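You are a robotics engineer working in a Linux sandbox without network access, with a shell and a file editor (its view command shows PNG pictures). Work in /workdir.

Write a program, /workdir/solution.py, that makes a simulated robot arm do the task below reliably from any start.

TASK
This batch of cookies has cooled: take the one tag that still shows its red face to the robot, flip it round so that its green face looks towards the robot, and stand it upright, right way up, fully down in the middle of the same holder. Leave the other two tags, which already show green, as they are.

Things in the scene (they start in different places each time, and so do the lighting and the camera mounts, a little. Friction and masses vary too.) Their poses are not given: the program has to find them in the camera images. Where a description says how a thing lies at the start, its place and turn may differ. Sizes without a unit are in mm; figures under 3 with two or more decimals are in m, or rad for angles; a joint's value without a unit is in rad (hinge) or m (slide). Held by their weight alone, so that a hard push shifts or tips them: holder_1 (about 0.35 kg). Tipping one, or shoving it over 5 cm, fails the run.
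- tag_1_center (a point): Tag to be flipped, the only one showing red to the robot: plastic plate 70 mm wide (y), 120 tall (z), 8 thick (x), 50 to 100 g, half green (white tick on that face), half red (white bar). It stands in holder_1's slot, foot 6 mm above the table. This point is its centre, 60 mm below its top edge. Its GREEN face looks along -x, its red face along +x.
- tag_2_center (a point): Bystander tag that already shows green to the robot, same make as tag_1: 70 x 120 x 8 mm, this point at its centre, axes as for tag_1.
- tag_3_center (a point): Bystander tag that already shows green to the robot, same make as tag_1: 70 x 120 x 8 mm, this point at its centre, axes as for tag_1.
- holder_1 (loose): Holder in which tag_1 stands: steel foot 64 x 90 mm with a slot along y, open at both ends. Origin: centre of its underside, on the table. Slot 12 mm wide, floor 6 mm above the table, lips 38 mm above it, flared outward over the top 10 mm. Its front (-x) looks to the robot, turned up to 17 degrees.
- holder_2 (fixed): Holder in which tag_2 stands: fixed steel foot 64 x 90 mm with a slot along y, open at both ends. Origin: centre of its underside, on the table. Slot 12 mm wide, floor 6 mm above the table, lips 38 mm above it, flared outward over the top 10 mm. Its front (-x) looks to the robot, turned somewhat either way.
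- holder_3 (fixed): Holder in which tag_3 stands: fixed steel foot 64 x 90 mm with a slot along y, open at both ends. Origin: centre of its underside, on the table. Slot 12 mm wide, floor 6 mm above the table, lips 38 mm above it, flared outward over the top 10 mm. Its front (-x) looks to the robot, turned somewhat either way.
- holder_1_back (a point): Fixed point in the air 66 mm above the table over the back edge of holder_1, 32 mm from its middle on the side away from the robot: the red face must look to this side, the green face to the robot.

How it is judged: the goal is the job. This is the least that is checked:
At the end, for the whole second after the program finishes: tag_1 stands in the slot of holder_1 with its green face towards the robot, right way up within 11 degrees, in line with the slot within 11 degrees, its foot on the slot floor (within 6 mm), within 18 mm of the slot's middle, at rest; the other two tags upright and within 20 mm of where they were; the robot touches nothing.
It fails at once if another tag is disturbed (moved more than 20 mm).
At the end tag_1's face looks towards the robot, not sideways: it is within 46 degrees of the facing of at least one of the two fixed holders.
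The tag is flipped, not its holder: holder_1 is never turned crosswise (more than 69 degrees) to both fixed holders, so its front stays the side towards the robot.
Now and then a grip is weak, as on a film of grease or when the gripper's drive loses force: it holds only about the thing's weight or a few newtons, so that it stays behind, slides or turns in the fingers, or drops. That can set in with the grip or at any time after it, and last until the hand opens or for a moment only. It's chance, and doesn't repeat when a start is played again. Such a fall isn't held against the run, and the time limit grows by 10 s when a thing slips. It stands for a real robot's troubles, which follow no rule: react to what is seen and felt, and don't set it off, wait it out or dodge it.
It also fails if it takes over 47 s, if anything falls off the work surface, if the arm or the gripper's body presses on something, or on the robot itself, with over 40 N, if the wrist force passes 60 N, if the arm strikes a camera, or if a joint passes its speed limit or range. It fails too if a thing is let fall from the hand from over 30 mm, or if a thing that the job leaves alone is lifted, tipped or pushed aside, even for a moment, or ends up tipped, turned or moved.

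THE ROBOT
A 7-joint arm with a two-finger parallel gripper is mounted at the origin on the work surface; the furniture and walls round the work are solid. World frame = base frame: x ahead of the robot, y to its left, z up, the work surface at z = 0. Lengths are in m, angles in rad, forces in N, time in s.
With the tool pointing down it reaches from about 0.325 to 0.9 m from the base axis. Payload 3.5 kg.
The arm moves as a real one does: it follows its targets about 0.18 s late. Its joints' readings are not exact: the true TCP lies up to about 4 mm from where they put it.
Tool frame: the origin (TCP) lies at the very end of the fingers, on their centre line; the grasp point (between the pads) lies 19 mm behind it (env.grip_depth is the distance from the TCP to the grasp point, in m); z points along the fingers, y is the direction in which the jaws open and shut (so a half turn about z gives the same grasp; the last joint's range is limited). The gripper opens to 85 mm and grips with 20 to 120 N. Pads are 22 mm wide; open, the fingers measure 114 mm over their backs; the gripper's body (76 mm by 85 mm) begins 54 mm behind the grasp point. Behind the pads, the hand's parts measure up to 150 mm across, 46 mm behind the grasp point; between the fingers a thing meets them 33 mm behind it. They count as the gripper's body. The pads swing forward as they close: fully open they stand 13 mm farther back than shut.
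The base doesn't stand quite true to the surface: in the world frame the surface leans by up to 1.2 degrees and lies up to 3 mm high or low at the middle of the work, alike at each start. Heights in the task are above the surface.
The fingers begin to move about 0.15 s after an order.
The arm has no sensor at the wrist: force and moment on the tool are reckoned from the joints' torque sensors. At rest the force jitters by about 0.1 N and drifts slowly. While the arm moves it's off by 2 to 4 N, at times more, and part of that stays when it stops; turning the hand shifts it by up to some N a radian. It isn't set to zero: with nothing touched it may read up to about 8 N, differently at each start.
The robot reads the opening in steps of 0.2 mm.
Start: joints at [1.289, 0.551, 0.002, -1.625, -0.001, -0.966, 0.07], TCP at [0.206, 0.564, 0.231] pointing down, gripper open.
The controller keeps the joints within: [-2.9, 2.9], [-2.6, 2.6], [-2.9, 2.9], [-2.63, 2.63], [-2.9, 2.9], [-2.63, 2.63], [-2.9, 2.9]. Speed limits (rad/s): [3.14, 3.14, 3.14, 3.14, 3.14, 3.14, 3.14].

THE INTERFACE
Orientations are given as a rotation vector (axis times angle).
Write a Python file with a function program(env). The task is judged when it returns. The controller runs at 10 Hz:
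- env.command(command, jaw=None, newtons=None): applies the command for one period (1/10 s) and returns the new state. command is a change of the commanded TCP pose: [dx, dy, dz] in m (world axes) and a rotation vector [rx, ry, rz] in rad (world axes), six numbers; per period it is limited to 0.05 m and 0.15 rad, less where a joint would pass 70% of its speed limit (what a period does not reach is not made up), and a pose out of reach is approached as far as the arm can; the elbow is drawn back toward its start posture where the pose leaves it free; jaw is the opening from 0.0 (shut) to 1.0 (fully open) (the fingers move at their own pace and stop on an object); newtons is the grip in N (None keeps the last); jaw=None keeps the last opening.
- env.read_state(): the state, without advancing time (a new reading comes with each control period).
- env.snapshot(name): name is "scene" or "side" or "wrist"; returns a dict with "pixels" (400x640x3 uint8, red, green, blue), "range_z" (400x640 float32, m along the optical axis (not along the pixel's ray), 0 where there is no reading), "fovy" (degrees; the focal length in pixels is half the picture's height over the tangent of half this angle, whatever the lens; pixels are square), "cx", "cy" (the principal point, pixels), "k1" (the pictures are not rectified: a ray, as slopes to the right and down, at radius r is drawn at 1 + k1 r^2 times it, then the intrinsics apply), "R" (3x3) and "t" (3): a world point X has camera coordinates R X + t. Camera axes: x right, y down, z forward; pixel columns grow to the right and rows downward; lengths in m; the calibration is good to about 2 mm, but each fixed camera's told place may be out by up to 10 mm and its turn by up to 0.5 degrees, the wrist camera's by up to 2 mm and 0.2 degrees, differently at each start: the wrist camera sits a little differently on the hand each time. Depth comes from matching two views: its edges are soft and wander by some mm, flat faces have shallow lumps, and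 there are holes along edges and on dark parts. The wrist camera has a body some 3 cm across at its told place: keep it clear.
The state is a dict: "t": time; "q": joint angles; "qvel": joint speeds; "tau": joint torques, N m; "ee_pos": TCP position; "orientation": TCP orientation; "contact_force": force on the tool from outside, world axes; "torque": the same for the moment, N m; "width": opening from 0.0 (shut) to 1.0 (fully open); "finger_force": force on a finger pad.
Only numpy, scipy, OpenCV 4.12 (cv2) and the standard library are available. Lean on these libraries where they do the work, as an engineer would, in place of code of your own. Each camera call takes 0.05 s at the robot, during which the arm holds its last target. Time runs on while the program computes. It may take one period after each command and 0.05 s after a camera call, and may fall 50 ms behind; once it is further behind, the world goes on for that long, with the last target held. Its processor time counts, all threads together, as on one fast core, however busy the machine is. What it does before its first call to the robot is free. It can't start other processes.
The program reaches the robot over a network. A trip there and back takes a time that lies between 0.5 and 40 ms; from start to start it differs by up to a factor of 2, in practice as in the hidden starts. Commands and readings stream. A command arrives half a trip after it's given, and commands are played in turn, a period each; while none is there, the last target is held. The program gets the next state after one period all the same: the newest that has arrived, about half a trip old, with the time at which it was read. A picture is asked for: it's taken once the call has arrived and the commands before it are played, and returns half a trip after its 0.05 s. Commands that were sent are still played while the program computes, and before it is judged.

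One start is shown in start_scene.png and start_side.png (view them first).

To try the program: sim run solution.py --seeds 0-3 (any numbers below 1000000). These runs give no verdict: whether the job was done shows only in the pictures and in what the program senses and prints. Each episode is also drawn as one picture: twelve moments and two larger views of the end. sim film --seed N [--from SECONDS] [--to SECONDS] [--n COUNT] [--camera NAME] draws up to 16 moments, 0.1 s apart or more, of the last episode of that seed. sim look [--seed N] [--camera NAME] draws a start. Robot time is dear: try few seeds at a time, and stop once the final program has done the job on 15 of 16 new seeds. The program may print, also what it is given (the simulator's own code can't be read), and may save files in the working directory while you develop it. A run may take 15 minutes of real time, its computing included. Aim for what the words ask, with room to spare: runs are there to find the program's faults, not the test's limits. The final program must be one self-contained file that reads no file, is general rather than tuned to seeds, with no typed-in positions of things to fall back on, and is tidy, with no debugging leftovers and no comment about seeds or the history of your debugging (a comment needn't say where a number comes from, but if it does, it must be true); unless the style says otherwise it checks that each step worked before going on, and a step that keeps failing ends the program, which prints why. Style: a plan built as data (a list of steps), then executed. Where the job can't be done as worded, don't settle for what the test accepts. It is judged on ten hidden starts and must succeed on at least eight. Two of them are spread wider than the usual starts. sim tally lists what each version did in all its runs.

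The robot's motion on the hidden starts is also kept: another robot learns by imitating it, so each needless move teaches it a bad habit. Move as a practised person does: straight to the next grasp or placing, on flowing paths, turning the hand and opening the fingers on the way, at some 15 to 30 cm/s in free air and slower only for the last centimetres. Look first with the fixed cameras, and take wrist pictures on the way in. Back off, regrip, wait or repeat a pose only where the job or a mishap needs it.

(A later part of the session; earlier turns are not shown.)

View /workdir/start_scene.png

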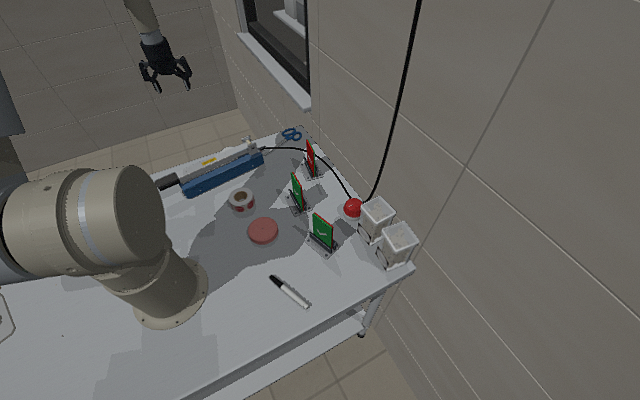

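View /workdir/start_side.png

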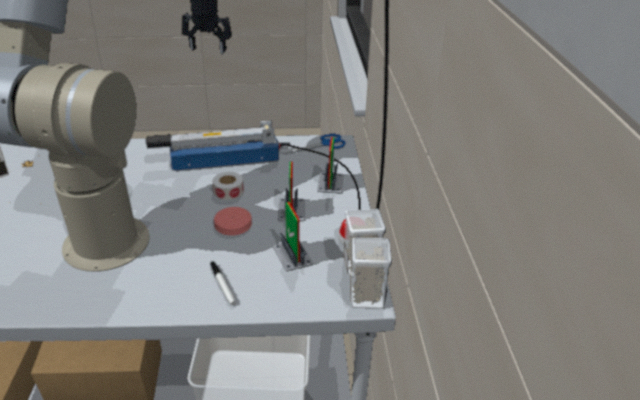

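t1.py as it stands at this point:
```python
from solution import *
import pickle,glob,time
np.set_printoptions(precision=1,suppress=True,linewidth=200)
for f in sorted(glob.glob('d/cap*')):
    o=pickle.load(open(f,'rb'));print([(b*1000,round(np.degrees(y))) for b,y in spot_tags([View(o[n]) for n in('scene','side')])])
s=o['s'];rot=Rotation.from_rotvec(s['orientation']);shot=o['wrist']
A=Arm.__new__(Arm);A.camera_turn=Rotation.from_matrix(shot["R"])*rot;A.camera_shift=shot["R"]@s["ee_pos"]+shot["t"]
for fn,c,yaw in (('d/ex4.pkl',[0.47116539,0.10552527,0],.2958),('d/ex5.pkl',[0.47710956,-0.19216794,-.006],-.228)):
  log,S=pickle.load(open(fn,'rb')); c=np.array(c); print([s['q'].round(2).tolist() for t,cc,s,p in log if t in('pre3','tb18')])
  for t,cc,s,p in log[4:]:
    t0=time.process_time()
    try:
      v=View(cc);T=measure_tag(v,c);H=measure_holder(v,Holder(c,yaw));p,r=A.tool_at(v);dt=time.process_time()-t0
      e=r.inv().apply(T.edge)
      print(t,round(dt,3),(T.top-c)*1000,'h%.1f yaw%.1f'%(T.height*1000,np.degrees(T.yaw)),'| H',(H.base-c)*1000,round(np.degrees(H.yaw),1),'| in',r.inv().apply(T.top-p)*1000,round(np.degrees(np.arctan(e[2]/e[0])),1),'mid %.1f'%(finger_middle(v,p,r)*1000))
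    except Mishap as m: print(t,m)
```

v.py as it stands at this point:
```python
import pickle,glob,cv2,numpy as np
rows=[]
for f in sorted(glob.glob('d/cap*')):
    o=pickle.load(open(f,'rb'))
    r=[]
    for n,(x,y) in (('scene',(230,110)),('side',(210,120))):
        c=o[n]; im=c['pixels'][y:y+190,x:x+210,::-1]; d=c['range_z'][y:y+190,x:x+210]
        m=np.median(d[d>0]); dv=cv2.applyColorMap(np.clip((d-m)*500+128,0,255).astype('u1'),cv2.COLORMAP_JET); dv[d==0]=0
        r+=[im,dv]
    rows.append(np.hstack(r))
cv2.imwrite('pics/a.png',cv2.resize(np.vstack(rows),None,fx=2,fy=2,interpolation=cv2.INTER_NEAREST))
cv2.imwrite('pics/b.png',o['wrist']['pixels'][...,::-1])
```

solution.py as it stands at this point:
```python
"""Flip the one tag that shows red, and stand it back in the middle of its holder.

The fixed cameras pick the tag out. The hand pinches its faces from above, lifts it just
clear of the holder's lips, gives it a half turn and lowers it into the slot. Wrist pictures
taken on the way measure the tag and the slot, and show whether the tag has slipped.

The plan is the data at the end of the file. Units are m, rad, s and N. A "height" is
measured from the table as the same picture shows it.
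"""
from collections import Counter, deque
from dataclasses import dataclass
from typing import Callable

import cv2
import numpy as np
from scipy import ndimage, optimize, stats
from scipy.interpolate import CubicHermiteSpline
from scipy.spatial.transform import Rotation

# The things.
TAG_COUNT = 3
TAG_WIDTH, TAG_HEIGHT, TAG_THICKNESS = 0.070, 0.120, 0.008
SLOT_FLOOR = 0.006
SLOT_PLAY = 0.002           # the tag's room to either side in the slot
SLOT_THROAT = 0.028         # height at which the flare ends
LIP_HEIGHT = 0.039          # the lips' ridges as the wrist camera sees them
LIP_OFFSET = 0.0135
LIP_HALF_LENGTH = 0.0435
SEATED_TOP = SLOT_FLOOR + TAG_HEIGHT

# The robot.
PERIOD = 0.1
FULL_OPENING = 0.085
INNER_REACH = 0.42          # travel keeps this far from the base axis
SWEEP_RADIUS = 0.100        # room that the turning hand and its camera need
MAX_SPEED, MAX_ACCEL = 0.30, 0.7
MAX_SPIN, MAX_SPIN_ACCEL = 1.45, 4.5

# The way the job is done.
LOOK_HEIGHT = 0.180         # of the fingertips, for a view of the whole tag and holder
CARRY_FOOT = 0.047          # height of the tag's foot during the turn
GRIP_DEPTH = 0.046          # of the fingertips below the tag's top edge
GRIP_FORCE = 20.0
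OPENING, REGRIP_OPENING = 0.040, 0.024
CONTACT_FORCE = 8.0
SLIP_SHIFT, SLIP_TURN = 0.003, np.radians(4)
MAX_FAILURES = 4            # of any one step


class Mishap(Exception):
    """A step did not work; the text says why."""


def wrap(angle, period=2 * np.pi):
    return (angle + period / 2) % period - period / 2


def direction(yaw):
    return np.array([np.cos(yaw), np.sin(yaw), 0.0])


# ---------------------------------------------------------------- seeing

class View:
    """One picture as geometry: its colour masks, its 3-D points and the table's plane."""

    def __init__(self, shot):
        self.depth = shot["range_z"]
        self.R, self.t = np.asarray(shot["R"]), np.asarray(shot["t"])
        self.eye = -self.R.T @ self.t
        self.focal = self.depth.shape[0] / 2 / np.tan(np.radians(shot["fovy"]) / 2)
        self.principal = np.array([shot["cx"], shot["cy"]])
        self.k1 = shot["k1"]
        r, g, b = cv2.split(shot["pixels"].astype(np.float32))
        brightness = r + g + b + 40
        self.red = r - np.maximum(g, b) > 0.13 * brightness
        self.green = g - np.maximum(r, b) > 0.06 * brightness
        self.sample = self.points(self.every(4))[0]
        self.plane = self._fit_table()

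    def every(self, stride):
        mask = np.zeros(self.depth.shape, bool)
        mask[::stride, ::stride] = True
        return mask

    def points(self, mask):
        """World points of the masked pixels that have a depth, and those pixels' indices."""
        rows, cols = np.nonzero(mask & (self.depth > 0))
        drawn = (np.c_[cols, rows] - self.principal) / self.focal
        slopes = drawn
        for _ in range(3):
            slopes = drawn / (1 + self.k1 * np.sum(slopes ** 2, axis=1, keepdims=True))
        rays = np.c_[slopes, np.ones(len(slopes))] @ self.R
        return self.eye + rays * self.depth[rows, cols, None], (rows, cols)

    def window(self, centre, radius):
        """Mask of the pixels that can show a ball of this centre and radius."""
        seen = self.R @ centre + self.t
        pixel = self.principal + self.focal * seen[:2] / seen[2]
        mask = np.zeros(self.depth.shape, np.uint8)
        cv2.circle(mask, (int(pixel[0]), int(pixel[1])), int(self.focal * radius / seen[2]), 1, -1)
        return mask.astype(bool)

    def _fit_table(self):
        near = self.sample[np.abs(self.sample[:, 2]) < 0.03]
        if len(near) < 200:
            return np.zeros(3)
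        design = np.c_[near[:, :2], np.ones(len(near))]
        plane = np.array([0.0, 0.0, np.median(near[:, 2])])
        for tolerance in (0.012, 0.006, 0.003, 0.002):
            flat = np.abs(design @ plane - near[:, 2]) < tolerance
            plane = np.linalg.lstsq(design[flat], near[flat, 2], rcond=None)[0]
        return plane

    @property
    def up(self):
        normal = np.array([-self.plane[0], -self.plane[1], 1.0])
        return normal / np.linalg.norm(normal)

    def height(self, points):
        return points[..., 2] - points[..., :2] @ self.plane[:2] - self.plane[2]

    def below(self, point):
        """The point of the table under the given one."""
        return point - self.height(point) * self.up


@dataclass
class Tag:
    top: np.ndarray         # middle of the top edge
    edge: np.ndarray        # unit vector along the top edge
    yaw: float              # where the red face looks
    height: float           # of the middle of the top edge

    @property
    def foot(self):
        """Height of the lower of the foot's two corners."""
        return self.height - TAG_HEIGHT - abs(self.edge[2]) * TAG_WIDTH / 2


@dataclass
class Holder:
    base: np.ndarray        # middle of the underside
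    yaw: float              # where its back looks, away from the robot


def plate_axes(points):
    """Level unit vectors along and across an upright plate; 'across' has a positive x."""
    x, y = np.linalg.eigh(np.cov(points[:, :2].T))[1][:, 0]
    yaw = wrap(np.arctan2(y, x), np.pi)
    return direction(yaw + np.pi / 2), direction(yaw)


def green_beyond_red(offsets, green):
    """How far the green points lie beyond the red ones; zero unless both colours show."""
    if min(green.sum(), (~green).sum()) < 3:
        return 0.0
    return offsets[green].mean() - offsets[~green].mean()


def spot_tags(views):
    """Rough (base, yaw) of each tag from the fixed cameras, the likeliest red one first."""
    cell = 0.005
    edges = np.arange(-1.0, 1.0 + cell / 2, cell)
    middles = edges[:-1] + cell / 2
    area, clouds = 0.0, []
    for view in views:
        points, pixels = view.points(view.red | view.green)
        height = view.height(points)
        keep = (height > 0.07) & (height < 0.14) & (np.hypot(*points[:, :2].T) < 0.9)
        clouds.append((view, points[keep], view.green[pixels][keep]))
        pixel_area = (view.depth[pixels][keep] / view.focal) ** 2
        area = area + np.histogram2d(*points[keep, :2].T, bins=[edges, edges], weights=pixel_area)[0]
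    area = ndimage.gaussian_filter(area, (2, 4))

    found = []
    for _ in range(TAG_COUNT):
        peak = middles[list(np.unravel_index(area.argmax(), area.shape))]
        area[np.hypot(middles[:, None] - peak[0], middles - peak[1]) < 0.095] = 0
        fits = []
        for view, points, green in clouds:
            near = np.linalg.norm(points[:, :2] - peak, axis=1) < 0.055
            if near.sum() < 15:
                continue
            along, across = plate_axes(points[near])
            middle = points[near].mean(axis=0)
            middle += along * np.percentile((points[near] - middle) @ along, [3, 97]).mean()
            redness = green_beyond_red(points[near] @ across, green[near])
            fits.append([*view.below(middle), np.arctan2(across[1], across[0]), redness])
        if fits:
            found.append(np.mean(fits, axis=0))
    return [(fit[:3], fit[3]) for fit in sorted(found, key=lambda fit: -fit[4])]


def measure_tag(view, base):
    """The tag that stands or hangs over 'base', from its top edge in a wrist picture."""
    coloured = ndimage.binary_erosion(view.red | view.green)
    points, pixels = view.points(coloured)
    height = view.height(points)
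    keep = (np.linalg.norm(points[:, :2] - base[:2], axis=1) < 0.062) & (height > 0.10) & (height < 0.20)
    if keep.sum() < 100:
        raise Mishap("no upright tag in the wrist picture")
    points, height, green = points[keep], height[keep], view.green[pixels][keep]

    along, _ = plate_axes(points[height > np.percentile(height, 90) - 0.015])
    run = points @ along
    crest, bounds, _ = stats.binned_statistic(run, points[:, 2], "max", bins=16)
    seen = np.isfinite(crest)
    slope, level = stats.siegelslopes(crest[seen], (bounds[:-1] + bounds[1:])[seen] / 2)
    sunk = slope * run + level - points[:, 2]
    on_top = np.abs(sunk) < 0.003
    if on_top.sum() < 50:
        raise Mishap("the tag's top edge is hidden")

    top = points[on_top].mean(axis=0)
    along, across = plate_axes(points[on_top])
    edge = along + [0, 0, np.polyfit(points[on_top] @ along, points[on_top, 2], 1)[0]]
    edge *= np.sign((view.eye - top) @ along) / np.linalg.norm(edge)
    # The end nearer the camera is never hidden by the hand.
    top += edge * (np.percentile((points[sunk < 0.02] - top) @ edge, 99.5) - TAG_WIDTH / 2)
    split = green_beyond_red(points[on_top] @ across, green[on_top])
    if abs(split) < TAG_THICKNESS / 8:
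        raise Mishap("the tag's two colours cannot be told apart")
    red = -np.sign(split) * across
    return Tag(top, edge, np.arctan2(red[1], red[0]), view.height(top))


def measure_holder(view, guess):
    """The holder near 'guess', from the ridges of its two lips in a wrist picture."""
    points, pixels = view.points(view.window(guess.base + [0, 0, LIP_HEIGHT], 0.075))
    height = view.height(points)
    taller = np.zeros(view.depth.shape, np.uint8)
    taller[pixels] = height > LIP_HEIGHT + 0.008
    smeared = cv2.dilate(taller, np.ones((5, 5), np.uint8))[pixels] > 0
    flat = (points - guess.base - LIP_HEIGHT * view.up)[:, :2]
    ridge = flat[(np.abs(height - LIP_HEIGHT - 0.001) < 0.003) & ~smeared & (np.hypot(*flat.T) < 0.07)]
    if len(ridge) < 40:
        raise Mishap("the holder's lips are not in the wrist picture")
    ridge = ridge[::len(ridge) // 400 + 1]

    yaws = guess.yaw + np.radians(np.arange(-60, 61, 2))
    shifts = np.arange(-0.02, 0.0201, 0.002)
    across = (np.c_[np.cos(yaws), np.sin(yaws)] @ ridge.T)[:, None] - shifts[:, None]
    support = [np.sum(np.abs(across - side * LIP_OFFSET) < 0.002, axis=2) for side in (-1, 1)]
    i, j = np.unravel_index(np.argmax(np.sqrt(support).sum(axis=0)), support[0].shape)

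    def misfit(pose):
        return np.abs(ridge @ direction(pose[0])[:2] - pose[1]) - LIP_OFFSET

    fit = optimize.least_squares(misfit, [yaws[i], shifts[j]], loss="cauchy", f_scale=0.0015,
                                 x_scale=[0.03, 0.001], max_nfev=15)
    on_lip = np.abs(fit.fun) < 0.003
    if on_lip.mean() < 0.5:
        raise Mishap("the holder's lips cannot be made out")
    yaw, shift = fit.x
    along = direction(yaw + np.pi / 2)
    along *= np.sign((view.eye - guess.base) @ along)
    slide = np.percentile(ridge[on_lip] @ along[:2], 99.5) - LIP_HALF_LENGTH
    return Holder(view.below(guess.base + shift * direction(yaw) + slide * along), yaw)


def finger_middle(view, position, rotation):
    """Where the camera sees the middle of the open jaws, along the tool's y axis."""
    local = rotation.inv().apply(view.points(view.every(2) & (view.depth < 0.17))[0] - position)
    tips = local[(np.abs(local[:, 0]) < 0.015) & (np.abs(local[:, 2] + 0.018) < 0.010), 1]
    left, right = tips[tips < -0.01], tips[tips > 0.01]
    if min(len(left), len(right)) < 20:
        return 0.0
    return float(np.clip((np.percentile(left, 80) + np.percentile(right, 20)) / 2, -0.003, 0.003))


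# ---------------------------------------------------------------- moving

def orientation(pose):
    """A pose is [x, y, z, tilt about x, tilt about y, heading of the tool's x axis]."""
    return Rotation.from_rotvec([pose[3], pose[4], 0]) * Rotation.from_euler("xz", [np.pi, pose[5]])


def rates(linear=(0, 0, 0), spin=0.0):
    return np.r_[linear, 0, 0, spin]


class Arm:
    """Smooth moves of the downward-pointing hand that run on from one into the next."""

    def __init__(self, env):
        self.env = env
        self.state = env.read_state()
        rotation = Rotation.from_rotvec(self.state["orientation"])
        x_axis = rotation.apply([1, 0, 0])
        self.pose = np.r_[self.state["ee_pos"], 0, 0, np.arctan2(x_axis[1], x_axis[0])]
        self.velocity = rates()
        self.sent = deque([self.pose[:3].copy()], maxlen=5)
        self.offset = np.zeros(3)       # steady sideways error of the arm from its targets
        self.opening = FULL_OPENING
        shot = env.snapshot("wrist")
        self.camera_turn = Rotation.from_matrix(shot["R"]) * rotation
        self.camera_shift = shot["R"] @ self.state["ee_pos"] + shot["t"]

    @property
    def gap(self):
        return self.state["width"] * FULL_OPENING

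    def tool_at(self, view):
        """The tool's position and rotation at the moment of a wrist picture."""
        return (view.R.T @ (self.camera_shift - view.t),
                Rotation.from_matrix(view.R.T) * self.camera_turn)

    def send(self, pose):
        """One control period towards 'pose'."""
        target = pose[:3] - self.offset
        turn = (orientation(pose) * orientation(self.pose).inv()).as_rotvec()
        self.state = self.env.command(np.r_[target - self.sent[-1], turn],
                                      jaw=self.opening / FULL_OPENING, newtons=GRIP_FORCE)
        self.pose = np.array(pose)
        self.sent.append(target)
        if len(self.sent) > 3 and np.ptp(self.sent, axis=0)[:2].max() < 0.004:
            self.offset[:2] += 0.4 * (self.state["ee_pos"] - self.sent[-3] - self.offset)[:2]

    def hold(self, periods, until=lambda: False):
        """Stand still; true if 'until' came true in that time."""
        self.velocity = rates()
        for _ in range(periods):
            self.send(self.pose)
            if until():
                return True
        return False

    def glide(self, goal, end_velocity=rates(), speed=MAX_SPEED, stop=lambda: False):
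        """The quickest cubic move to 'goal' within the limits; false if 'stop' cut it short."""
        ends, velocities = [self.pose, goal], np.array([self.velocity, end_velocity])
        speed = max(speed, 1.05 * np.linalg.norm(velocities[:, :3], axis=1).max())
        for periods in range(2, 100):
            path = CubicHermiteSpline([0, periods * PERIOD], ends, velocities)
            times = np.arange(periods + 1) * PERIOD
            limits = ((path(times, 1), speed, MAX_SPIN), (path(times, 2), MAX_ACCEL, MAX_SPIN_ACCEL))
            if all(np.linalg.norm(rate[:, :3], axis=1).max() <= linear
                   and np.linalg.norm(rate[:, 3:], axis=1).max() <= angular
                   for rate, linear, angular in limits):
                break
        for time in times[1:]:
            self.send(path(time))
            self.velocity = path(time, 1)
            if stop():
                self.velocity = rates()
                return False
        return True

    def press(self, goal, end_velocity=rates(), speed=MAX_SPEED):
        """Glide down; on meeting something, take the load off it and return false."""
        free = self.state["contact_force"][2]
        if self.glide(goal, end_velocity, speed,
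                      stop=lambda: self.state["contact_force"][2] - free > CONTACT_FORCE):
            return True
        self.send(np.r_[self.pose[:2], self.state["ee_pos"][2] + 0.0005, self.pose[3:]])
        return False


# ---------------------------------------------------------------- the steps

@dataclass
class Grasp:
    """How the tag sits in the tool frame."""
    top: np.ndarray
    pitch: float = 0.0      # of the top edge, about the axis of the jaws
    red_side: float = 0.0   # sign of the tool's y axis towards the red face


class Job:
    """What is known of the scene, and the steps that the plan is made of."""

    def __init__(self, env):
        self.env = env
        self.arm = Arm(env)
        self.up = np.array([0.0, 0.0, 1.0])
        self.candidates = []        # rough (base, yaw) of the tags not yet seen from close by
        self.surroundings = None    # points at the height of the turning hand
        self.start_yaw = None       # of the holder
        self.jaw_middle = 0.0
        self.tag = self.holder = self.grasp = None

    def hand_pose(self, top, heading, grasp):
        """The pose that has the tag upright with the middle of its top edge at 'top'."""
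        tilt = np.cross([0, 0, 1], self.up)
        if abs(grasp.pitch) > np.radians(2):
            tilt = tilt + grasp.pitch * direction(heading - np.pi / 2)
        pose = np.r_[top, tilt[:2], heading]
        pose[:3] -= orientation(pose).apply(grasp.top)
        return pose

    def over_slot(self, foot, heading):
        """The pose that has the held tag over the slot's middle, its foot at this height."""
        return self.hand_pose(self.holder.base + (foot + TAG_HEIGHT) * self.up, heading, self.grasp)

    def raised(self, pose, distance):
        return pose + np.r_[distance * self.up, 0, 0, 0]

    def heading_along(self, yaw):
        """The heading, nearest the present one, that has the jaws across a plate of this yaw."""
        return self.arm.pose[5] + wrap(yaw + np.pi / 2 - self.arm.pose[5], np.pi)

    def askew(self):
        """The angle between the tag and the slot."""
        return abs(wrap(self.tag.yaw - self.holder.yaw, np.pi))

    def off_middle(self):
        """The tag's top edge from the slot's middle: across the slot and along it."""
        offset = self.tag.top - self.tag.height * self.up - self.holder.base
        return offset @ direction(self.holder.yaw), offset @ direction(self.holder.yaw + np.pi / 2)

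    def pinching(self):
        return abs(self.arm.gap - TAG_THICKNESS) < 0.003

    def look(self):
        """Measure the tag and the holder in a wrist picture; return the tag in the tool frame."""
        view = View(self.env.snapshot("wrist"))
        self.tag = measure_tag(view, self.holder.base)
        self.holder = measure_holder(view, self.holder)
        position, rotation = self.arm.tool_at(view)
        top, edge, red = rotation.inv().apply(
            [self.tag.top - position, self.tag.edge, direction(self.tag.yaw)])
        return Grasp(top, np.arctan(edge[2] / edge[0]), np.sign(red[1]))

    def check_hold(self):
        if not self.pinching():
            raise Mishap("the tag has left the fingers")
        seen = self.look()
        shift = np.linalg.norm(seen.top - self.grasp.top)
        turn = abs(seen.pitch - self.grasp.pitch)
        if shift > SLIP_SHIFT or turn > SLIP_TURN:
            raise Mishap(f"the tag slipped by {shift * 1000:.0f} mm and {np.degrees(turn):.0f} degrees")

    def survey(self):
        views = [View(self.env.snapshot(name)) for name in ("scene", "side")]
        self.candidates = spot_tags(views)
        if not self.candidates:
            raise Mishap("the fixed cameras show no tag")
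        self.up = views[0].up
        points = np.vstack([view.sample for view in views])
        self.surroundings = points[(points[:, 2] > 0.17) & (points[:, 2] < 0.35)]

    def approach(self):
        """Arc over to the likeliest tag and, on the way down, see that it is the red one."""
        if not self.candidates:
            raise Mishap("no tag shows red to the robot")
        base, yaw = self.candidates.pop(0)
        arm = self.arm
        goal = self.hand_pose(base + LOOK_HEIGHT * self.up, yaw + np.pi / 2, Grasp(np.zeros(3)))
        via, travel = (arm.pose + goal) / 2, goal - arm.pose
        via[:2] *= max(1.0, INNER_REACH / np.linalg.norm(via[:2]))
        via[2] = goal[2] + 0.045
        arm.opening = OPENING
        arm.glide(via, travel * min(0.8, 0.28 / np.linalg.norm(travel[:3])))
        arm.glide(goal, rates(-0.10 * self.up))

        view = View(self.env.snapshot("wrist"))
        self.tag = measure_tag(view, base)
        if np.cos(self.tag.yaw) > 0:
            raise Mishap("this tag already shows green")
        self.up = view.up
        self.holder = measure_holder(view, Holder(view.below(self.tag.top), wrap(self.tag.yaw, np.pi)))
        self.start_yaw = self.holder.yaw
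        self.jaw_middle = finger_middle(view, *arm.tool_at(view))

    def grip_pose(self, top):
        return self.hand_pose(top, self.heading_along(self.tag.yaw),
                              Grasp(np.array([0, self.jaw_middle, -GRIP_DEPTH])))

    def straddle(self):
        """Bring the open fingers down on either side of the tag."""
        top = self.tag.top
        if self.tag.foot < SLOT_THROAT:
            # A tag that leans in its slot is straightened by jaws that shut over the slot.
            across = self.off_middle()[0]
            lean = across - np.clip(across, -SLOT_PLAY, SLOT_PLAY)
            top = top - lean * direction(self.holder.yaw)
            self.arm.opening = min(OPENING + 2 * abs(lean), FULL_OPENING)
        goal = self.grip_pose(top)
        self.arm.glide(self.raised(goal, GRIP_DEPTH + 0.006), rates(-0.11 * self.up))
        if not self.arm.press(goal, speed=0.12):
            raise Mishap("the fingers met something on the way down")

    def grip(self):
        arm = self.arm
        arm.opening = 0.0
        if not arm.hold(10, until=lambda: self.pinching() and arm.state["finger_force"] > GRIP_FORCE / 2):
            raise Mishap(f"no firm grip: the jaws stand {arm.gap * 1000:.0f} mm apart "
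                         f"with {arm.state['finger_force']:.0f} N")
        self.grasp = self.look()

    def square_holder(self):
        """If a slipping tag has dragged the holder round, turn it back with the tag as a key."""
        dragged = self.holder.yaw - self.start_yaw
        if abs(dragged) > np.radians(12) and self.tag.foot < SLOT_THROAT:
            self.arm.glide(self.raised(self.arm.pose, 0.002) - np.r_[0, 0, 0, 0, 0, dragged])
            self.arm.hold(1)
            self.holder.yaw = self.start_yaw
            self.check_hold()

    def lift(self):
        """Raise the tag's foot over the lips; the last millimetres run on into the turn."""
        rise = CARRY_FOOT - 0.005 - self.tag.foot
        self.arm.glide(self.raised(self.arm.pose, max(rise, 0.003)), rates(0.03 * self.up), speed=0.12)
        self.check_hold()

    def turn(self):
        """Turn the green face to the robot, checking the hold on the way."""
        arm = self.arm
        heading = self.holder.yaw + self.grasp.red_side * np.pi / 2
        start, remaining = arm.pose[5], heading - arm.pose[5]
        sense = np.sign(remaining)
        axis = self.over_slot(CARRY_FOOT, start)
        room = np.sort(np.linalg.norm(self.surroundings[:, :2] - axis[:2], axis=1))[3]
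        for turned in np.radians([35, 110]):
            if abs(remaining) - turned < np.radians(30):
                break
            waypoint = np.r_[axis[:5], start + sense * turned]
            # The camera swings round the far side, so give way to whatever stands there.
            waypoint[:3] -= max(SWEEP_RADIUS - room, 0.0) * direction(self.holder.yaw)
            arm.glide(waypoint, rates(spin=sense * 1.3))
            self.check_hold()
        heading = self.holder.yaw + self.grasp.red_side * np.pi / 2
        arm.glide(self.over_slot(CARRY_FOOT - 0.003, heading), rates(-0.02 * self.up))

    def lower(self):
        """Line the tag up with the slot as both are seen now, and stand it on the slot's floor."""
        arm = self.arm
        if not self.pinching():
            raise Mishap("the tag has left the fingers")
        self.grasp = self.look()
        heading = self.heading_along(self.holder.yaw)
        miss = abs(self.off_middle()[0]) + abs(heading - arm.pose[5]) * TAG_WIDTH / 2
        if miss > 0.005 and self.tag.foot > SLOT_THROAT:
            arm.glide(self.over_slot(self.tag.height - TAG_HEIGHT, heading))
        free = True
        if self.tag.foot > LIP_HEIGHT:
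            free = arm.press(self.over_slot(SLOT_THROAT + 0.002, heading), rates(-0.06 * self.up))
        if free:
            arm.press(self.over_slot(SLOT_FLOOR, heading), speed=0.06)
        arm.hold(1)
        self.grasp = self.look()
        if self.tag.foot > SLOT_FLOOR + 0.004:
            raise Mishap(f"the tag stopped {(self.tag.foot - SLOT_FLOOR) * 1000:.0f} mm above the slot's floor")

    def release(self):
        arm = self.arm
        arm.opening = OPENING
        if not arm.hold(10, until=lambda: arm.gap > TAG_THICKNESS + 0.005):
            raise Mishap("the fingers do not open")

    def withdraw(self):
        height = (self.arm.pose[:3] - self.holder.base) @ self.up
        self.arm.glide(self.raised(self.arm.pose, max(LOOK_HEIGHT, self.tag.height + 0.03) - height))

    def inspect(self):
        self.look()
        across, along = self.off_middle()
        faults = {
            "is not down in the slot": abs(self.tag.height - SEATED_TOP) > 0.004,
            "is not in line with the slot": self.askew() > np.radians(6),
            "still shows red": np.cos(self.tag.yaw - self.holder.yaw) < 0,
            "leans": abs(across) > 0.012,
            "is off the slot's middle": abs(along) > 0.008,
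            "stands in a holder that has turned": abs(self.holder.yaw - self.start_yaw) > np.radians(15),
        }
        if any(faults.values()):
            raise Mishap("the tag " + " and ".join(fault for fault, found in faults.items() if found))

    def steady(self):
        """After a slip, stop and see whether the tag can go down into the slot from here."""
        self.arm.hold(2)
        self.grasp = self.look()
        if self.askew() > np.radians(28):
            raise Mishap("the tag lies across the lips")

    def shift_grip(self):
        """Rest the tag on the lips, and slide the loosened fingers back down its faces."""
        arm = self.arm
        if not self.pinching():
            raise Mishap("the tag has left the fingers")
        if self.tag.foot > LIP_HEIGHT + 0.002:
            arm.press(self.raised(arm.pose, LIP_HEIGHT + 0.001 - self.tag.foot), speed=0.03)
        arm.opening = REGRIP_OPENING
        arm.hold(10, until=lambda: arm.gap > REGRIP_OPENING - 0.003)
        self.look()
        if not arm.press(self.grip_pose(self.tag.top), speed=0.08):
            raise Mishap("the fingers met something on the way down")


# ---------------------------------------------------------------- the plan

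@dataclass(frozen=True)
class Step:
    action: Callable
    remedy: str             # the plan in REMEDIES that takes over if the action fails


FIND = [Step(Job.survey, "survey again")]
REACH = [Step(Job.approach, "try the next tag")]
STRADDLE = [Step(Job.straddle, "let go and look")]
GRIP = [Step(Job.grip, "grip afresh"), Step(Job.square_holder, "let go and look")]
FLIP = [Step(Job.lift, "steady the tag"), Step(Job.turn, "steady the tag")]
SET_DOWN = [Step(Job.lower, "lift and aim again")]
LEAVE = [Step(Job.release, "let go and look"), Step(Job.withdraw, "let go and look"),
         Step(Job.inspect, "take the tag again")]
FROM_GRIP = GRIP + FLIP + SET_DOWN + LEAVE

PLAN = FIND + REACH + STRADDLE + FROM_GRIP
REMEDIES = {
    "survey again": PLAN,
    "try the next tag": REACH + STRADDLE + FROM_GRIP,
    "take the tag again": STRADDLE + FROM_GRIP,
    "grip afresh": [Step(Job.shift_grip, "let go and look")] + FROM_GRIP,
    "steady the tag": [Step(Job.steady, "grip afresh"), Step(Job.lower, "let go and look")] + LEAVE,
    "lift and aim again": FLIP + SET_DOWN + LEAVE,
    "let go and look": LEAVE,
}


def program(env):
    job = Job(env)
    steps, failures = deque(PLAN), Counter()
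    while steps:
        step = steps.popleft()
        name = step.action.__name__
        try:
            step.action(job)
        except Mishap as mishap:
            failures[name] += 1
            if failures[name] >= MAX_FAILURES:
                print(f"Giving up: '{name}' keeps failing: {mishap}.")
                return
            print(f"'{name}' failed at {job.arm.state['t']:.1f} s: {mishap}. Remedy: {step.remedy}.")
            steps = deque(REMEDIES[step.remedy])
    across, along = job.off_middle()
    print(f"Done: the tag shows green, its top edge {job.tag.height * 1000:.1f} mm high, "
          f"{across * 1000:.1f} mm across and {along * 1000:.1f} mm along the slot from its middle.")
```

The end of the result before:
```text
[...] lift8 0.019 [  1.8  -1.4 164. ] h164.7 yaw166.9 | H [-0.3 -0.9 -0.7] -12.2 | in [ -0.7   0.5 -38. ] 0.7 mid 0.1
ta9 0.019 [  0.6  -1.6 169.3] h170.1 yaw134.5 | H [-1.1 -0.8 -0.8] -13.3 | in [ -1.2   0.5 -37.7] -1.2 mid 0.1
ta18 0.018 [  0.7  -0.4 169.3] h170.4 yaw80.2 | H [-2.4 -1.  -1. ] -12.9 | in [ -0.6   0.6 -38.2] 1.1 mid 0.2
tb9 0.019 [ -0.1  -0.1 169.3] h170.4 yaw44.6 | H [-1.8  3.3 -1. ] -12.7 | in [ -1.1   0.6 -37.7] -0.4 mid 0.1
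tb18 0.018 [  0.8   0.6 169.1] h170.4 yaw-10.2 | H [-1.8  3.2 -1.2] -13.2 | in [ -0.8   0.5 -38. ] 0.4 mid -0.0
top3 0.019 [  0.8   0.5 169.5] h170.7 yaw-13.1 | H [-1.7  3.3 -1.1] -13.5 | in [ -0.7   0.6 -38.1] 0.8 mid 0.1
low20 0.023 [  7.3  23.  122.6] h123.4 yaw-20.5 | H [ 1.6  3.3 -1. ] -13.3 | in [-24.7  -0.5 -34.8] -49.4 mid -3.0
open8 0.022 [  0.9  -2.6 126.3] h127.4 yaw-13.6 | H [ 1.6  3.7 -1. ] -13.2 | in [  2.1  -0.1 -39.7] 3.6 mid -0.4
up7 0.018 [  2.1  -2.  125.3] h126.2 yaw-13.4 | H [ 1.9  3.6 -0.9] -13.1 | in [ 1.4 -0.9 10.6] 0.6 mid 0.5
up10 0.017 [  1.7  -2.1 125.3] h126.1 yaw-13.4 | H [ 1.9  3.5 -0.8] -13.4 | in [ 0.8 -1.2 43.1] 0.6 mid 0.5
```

```bash
cd /workdir; cat > v4.py <<'E'
from solution import *
import pickle
rows=[]
for fn,c in (('d/ex4.pkl',[0.47116539,0.10552527,0]),('d/ex5.pkl',[0.47710956,-0.19216794,-.006])):
  log,S=pickle.load(open(fn,'rb')); c=np.array(c)
  for it in (1,3):
   r=[]
   for t,cc,s,p in log:
    if t not in('in29','grip10','ta18','low20','open8'): continue
    v=View(cc);P,ix=v.points(ndimage.binary_erosion(v.red|v.green,iterations=it)); k=np.linalg.norm(P[:,:2]-c[:2],axis=1)<.062
    L=Rotation.from_rotvec(s['orientation']).inv().apply(P[k]-s['ee_pos']); L[:,2]-=np.median(L[:,2])
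    im=np.full((380,380,3),255,'u1')
    for l,cl in zip(L,cc['pixels'][ix][k]): cv2.circle(im,(int(190+l[0]*4000),int(100+l[2]*4000)),0,cl[::-1].tolist())
    cv2.putText(im,t,(5,25),0,.8,(255,0,0),2);r.append(im)
   rows.append(np.hstack(r))
cv2.imwrite('pics/a.png',np.vstack(rows))
E
python3 v4.py
```

View /workdir/pics/a.png

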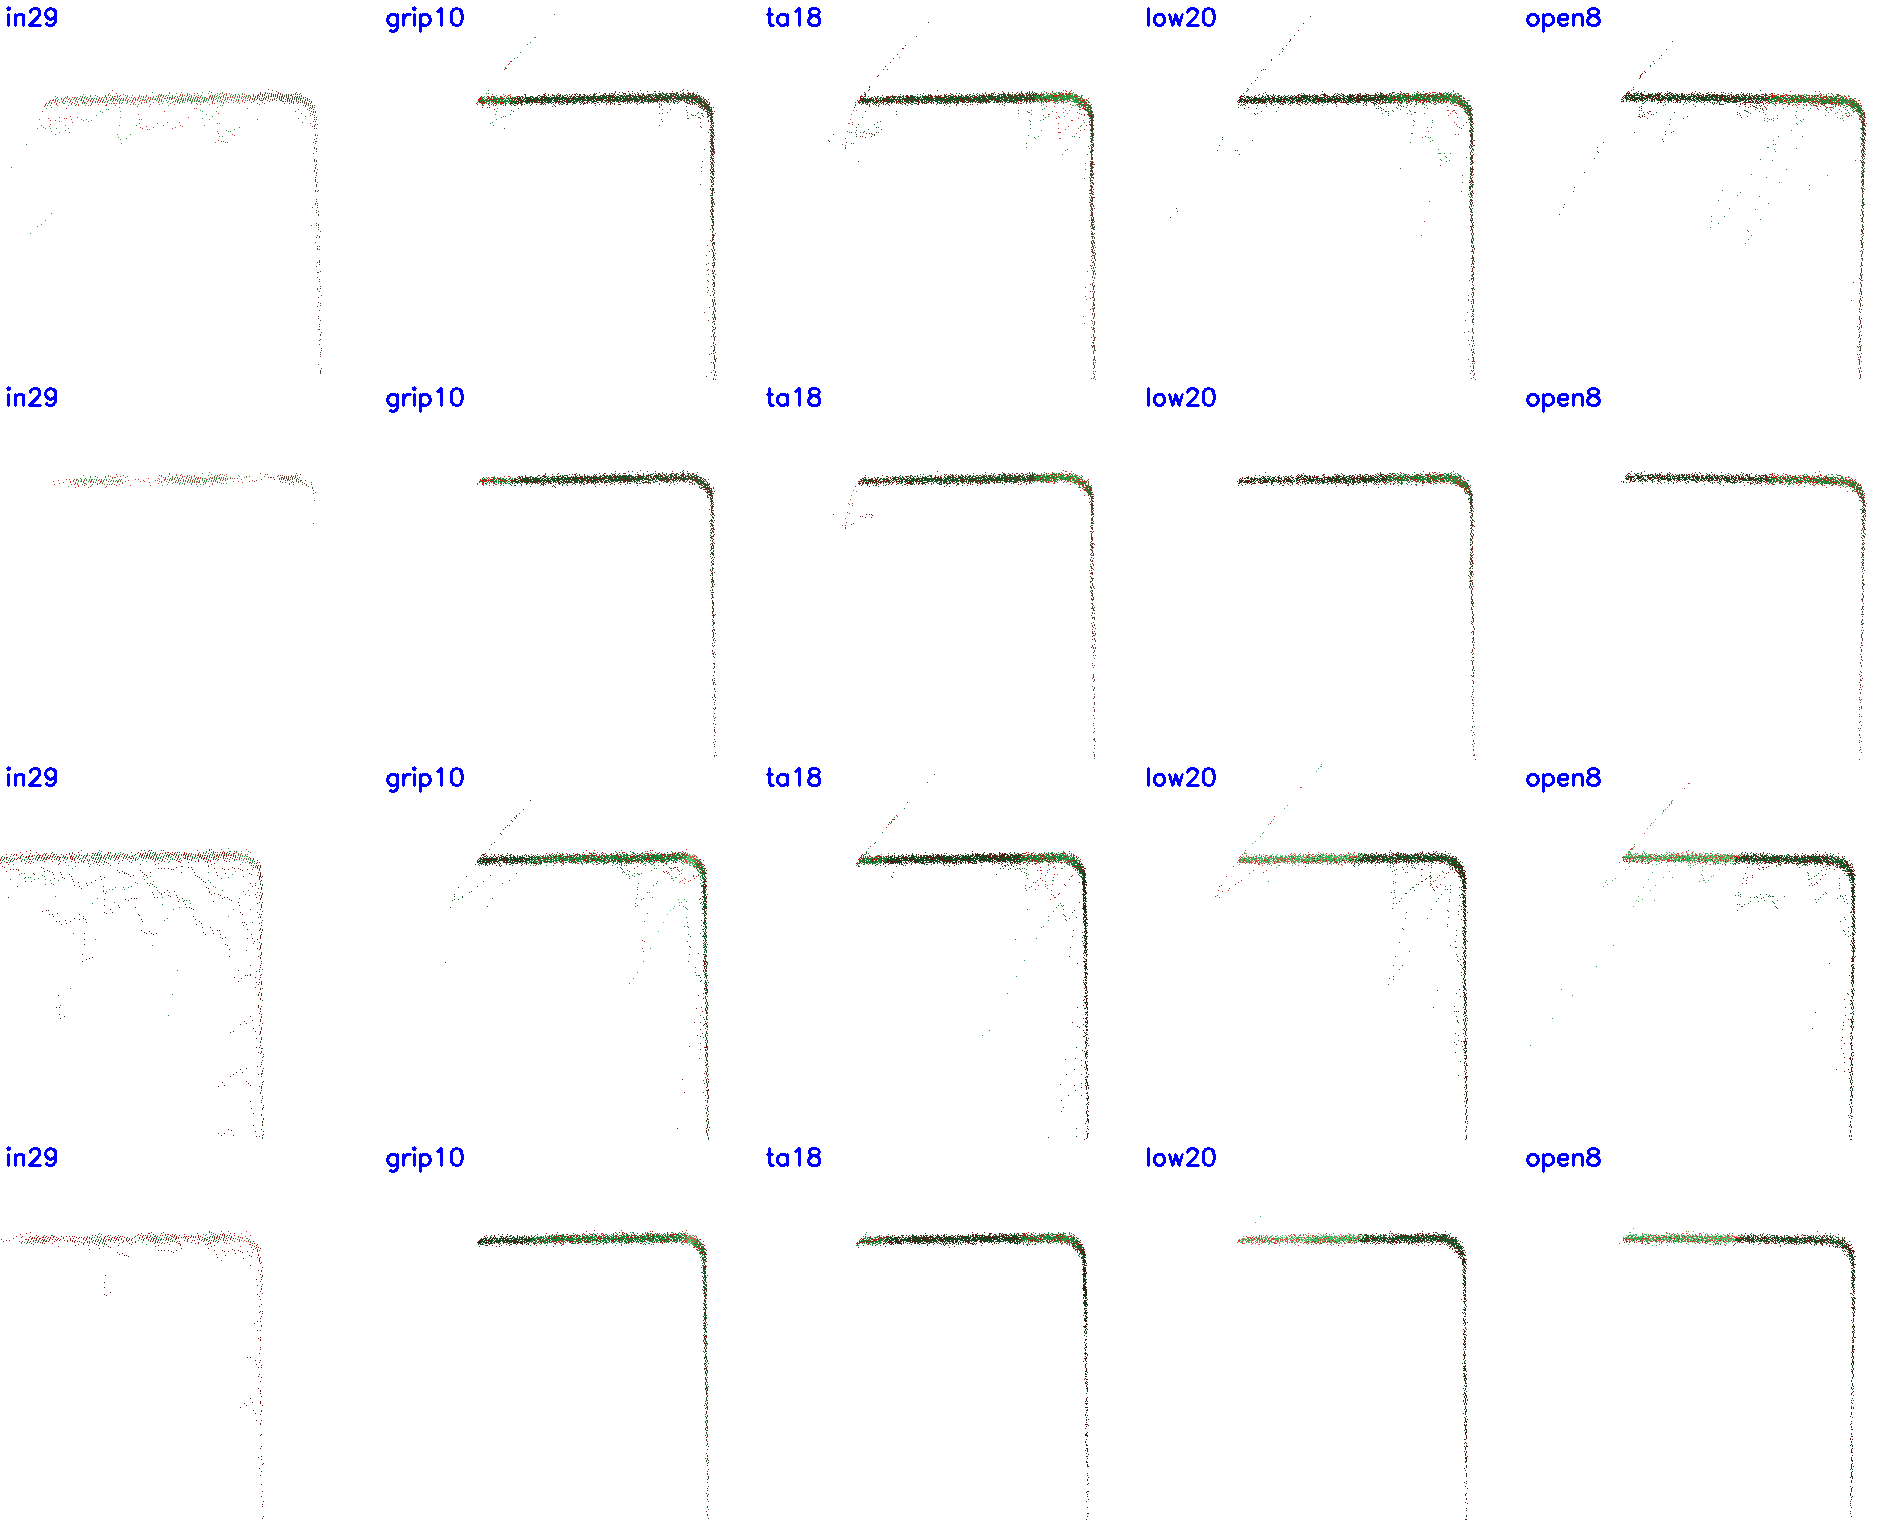

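```bash
cd /workdir; python3 - <<'E'
s=open('solution.py').read()
a=s.index('    run = points @ along\n'); b=s.index('    if on_top.sum() < 50')
s=s[:a]+'''    profile = np.c_[points @ along, points[:, 2]]
    sunk = depth_under_densest_line(profile)
    on_top = np.abs(sunk) < 0.0025
'''+s[b:]
s=s.replace('''def measure_tag(''','''def depth_under_densest_line(profile):
    """How far each (run, rise) point lies under the best-filled line of moderate slope."""
    best, best_count = None, 0
    for pitch in np.radians(np.arange(-36, 37, 2)):
        level = (profile - profile[0]) @ [-np.sin(pitch), np.cos(pitch)]
        counts, bounds = np.histogram(level, bins=400, range=(-0.2, 0.2))
        counts = np.convolve(counts, [1, 2, 1], "same")
        if counts.max() > best_count:
            best, best_count = bounds[counts.argmax()] + 0.0005 - level, counts.max()
    return best


def measure_tag(''',1)
s=s.replace('ndimage, optimize, stats','ndimage, optimize')
s=s.replace('''    coloured = ndimage.binary_erosion(view.red | view.green)
    points, pixels = view.points(coloured)
''','''    coloured = view.red | view.green
    outline = cv2.morphologyEx(coloured.astype(np.uint8), cv2.MORPH_CLOSE, np.ones((3, 3), np.uint8))
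    points, pixels = view.points(coloured & (cv2.erode(outline, np.ones((5, 5), np.uint8)) > 0))
''')
s=s.replace('''    edge = along + [0, 0, np.polyfit(points[on_top] @ along, points[on_top, 2], 1)[0]]
''','''    run = points @ along
    first, last = np.percentile(run[on_top], [10, 90])     # depth pictures round off corners
    straight = on_top & (run > first) & (run < last)
    edge = along + [0, 0, np.polyfit(run[straight], points[straight, 2], 1)[0]]
''')
s=s.replace("points[sunk < 0.02]","points[np.abs(sunk) < 0.02]")
open('solution.py','w').write(s)
E
python3 t1.py | tail -36
cat > wrap.txt <<'E'

# ---- dev harness
import pickle as _pk, os as _os
_program=program
class _Env:
    def __init__(s,env): s.e=env; s.S=[]; s.P=[]; s.step=''; s.n=0; s.hook=globals().get('HOOK')
    def read_state(s): return s.e.read_state()
    def command(s,c,jaw=None,newtons=None):
        s.n+=1
        if s.hook: c,jaw=s.hook(s,c,jaw)
        st=s.e.command(c,jaw=jaw,newtons=newtons)
        if s.hook and hasattr(s.hook,'post'): st=s.hook.post(s,dict(st))
        s.S.append((s.step,st,np.array(c))); return st
    def snapshot(s,n):
        c=s.e.snapshot(n); s.P.append((s.step,n,c,s.e.read_state())); return c
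def program(env):
    E=_Env(env); out=[]
    def deco(f):
        def g(job):
            E.step=f.__name__; E.n=0; E.job=job
            try: f(job)
            finally:
                r='%s %.1f'%(f.__name__,job.arm.state['t'])
                if job.holder is not None and f.__name__ in('approach','grip','lower','steady','inspect'):
                    r+=' [h%.1f off %.1f %.1f askew %.1f hy %.1f'%(job.tag.height*1e3,*(np.array(job.off_middle())*1e3),np.degrees(job.askew()),np.degrees(job.holder.yaw))
                    if f.__name__ in('approach','inspect'): r+=' H%s'%(job.holder.base[:2]*1e3).round(1)
                    elif job.grasp: r+=' g%s %.1f'%((job.grasp.top*1e3).round(1),np.degrees(job.grasp.pitch))
                    r+=']'
                if f.__name__=='survey': r+=str([(b[:2]*1e3).round().tolist() for b,y in job.candidates])
                out.append(r)
        g.__name__=f.__name__; return g
    for pl in [PLAN,*REMEDIES.values()]:
        for st in pl:
            if not hasattr(st.action,'w'):
                g=deco(st.action); g.w=1; object.__setattr__(st,'action',g)
    try: _program(E)
    finally:
        fn='d/r%d.pkl'%_os.getpid(); print(fn,'; '.join(out)); _pk.dump((E.P,E.S),open(fn,'wb'))
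E
cat solution.py wrap.txt > dev.py; sim run dev.py --seeds 10-13
```

```text
[[0.34, 0.63, -0.05, -2.03, 0.06, -0.48, -1.62], [0.66, 0.76, -0.56, -1.83, 0.58, -0.73, 1.01]]
in26 0.024 [ -0.5  -0.5 125. ] h125.9 yaw-165.1 | H [-1.6  1.7 -0.8] 15.7 | in [-42.  16.  62.] -0.9 mid -1.0
in29 0.025 [ -0.3  -0.6 124.9] h125.9 yaw-165.3 | H [-1.5  1.2 -0.9] 15.8 | in [-7.1  3.1 57.3] -0.8 mid -1.1
hover 0.025 [ -0.3  -0.6 124.8] h125.9 yaw-165.3 | H [-1.7  1.3 -1. ] 15.3 | in [ 5.5 -0.1 55.4] -0.7 mid -1.1
d15 0.022 [ -0.4  -0.6 124.8] h125.9 yaw-165.3 | H [-1.8  1.7 -1.1] 15.7 | in [ 2.4 -0.7 29.4] -0.9 mid -1.1
d24 0.026 [ -0.4  -0.7 124.7] h125.9 yaw-165.2 | H [-1.8  1.4 -1.2] 15.5 | in [-0.2 -2.4  7.7] -0.8 mid -1.1
pre3 0.034 [ -0.7  -0.4 124.4] h125.9 yaw-165.1 | H [-2.2  2.1 -1.4] 15.6 | in [  0.8  -1.8 -36.7] -0.9 mid -1.1
grip10 0.03 [  0.2  -0.1 124.4] h125.9 yaw-163.2 | H [-2.   2.3 -1.4] 16.0 | in [  0.7  -1.  -37.2] -0.9 mid -0.4
lift8 0.029 [  0.3  -0.1 162.7] h164.0 yaw-163.1 | H [-1.8  1.7 -1.3] 15.8 | in [  0.6  -1.  -37.1] -1.0 mid -0.3
ta9 0.028 [  0.3   0.5 168.2] h169.6 yaw164.6 | H [-2.   2.2 -1.3] 15.5 | in [  0.7  -1.  -37.1] -0.9 mid -0.2
ta18 0.033 [  1.3   1.3 167.7] h169.3 yaw109.9 | H [-1.   1.6 -1.5] 15.9 | in [  0.7  -1.  -37.1] -0.9 mid -0.4
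tb9 0.026 [  1.9   0.2 168.2] h169.9 yaw74.7 | H [-1.8  5.4 -1.5] 16.2 | in [  0.7  -0.9 -37.1] -0.9 mid -0.3
tb18 0.029 [  2.2  -0.6 167.8] h169.5 yaw19.9 | H [-1.1  4.4 -1.6] 15.5 | in [  0.7  -1.  -37.1] -0.9 mid -0.2
top3 0.029 [  2.2  -0.7 168.2] h169.9 yaw16.8 | H [-0.9  4.3 -1.6] 15.5 | in [  0.7  -1.  -37.1] -0.9 mid -0.3
low20 0.032 [  2.6  -1.3 124.9] h126.6 yaw16.9 | H [-0.6  4.6 -1.6] 15.9 | in [  0.8  -0.9 -37.1] -0.7 mid -0.4
open8 0.032 [  3.5  -3.8 124.2] h126.0 yaw16.7 | H [-0.6  4.9 -1.6] 16.3 | in [  3.8  -1.2 -38. ] 0.9 mid -1.1
up7 0.028 [  4.5  -3.5 124.4] h125.9 yaw16.6 | H [-0.2  5.  -1.3] 15.8 | in [ 4. -2. 11.] 0.8 mid -1.2
up10 0.025 [  4.3  -4.2 124.5] h125.8 yaw16.6 | H [-0.5  5.4 -1.1] 16.2 | in [ 4.4 -2.1 43.3] 0.8 mid -1.0
[[-0.25, 0.68, -0.08, -1.94, 0.1, -0.53, -1.74], [0.03, 0.79, -0.54, -1.76, 0.56, -0.76, 0.96]]
in26 the tag's two colours cannot be told apart
in29 0.018 [ -0.5  -1.3 125.6] h126.1 yaw166.8 | H [-0.9 -0.6 -0.5] -13.7 | in [-22.6  12.3  62.8] -0.6 mid 0.6
hover 0.02 [ -0.1  -1.8 125.5] h126.1 yaw166.7 | H [-1.3 -1.2 -0.6] -13.7 | in [-6.2  3.  60.7] -0.7 mid 0.5
d15 0.02 [ -0.2  -1.4 125.4] h126.0 yaw167.2 | H [-1.4 -0.8 -0.6] -14.0 | in [-2.4  0.4 30.5] -0.8 mid 0.5
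d24 0.023 [ -0.3  -1.3 125.4] h126.1 yaw167.0 | H [-1.4 -0.4 -0.7] -14.1 | in [-1.1 -2.   7.6] -0.4 mid 0.5
pre3 0.025 [ -0.4  -0.9 125.3] h126.1 yaw167.1 | H [-1.5  0.6 -0.8] -14.4 | in [ -0.7  -1.7 -37.2] -0.6 mid 1.5
grip10 0.025 [  1.5  -1.7 125.3] h126.1 yaw166.8 | H [-0.4  0.1 -0.7] -12.9 | in [ -1.1   0.6 -37.6] -0.7 mid 2.4
lift8 0.022 [  1.8  -1.7 163.6] h164.3 yaw166.8 | H [-0.3 -0.9 -0.7] -12.2 | in [ -1.    0.6 -37.6] -0.6 mid 0.1
ta9 0.023 [  0.7  -1.5 169.1] h170.0 yaw134.5 | H [-1.1 -0.8 -0.8] -13.3 | in [ -1.1   0.6 -37.6] -0.6 mid 0.1
ta18 0.022 [  0.3  -0.3 168.7] h169.8 yaw80.0 | H [-2.4 -1.  -1. ] -12.9 | in [ -1.    0.6 -37.6] -0.6 mid 0.2
tb9 0.022 [ -0.1  -0.1 169.2] h170.2 yaw44.5 | H [-1.8  3.3 -1. ] -12.7 | in [ -1.    0.6 -37.6] -0.6 mid 0.1
tb18 0.022 [  0.8   0.9 168.8] h170.0 yaw-10.2 | H [-1.8  3.2 -1.2] -13.2 | in [ -1.    0.6 -37.6] -0.6 mid -0.0
top3 0.022 [  0.9   0.8 169. ] h170.2 yaw-13.4 | H [-1.7  3.3 -1.1] -13.5 | in [ -1.    0.6 -37.6] -0.6 mid 0.1
low20 0.025 [  0.9   0.2 125.5] h126.6 yaw-13.3 | H [ 1.6  3.3 -1. ] -13.3 | in [ -1.    0.6 -37.6] -0.4 mid -3.0
open8 0.025 [  0.9  -1.8 125.2] h126.2 yaw-13.4 | H [ 1.6  3.7 -1. ] -13.2 | in [  1.3   0.  -38.5] 0.6 mid -0.4
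up7 0.021 [  1.9  -2.  125.2] h126.2 yaw-13.3 | H [ 1.9  3.6 -0.9] -13.1 | in [ 1.4 -0.8 10.6] 0.6 mid 0.5
up10 0.019 [  1.6  -2.1 125.2] h126.1 yaw-13.4 | H [ 1.9  3.5 -0.8] -13.4 | in [ 0.9 -1.2 43.2] 0.8 mid 0.5
seed 10: ran (11.67 s, 0.05 s of it while the program computed)
  peaks (forces smoothed over 0.04 s; joint_speed as a share of its limit): {'wrist_N': 6.45, 'joint_speed': 0.37}
  printed:
    Done: the tag shows green, its top edge 126.0 mm high, 0.3 mm across and -0.6 mm along the slot from its middle.
    d/r1202.pkl survey 0.0[[407.0, 249.0], [432.0, -156.0], [467.0, -33.0]]; approach 2.2 [h125.9 off 0.3 6.0 askew 1.3 hy -11.7 H[406.6 241.5]]; straddle 3.4; grip 3.9 [h125.9 off 1.8 5.1 askew 0.1 hy -12.7 g[ -0.2  -0.8 -44.7] 0.0]; square_holder 3.9; lift 4.5; turn 7.7; lower 8.8 [h126.9 off 0.4 -0.7 askew 0.6 hy -12.0 g[ -0.1  -0.8 -44.7] -0.0]; release 9.2; withdraw 10.2; inspect 10.2 [h126.0 off 0.3 -0.6 askew 0.1 hy -12.3 H[409.9 244.9]]
seed 11: ran (12.62 s)
  peaks (forces smoothed over 0.04 s; joint_speed as a share of its limit): {'wrist_N': 7.23, 'joint_speed': 0.38}
  printed:
    Done: the tag shows green, its top edge 126.0 mm high, 0.5 mm across and -1.4 mm along the slot from its middle.
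    d/r1203.pkl survey 0.0[[420.0, -68.0], [467.0, 269.0], [451.0, 123.0]]; approach 3.3 [h126.0 off 0.4 -2.5 askew 0.6 hy -15.9 H[427.2 -65.4]]; straddle 4.4; grip 4.9 [h125.9 off 1.8 -3.4 askew 1.0 hy -16.4 g[  0.9   0.9 -44.6] -0.2]; square_holder 4.9; lift 5.6; turn 8.8; lower 9.8 [h127.4 off -0.1 -0.7 askew 0.9 hy -15.6 g[  0.9   0.9 -44.6] -0.1]; release 10.2; withdraw 11.2; inspect 11.2 [h126.0 off 0.5 -1.4 askew 0.6 hy -16.0 H[425.6 -59.4]]
seed 12: ran (11.9 s)
  peaks (forces smoothed over 0.04 s; joint_speed as a share of its limit): {'wrist_N': 6.21, 'joint_speed': 0.39}
  printed:
    Done: the tag shows green, its top edge 125.9 mm high, 0.8 mm across and -0.5 mm along the slot from its middle.
    d/r1206.pkl survey 0.0[[518.0, 159.0], [429.0, 51.0], [432.0, -71.0]]; approach 2.6 [h125.8 off -0.9 0.9 askew 0.4 hy -10.7 H[523.6 158.7]]; straddle 3.7; grip 4.2 [h125.9 off 0.7 0.3 askew 0.0 hy -11.1 g[  0.2   0.3 -44.6] 0.0]; square_holder 4.2; lift 4.9; turn 8.0; lower 9.1 [h126.7 off 0.3 -0.3 askew 1.0 hy -11.2 g[  0.2   0.4 -44.6] -0.1]; release 9.5; withdraw 10.5; inspect 10.5 [h125.9 off 0.8 -0.5 askew 0.8 hy -11.1 H[523. 159.]]
seed 13: ran (13.8 s)
  peaks (forces smoothed over 0.04 s; joint_speed as a share of its limit): {'wrist_N': 4.8, 'joint_speed': 0.37}
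  printed:
    'turn' failed at 6.6 s: the tag slipped by 6 mm and 0 degrees. Remedy: steady the tag.
    'steady' failed at 6.8 s: the tag lies across the lips. Remedy: grip afresh.
    Done: the tag shows green, its top edge 126.1 mm high, 0.8 mm across and -0.4 mm along the slot from its middle.
    d/r1204.pkl survey 0.0[[543.0, 280.0], [432.0, 86.0], [411.0, -69.0]]; approach 2.4 [h126.1 off -0.9 5.6 askew 0.9 hy -7.3 H[550.8 276.1]]; straddle 3.5; grip 4.0 [h126.1 off 0.9 5.1 askew 0.1 hy -8.2 g[ -0.2   1.3 -44.7] -0.0]; square_holder 4.0; lift 4.7; turn 6.6; steady 6.8 [h161.4 off -1.7 0.1 askew 70.8 hy -8.2 g[ -0.4   1.4 -39. ] -0.4]; shift_grip 7.8; grip 8.1 [h159.7 off -0.9 -1.7 askew 69.7 hy -8.1 g[  0.1   1.4 -45.7] -0.2]; square_holder 8.1; lift 8.4; turn 9.9; lower 11.0 [h127.1 off 0.1 -0.6 askew 0.0 hy -8.4 g[  0.1   1.4 -45.7] -0.2]; release 11.4; withdraw 12.4; inspect 12.4 [h126.1 off 0.8 -0.4 askew 0.1 hy -8.3 H[546.9 277.8]]
seed 10 drawn, picture: /workdir/pics/film_10_10.png
seed 11 drawn, picture: /workdir/pics/film_10_11.png
seed 12 drawn, picture: /workdir/pics/film_10_12.png
seed 13 drawn, picture: /workdir/pics/film_10_13.png
4 run
```

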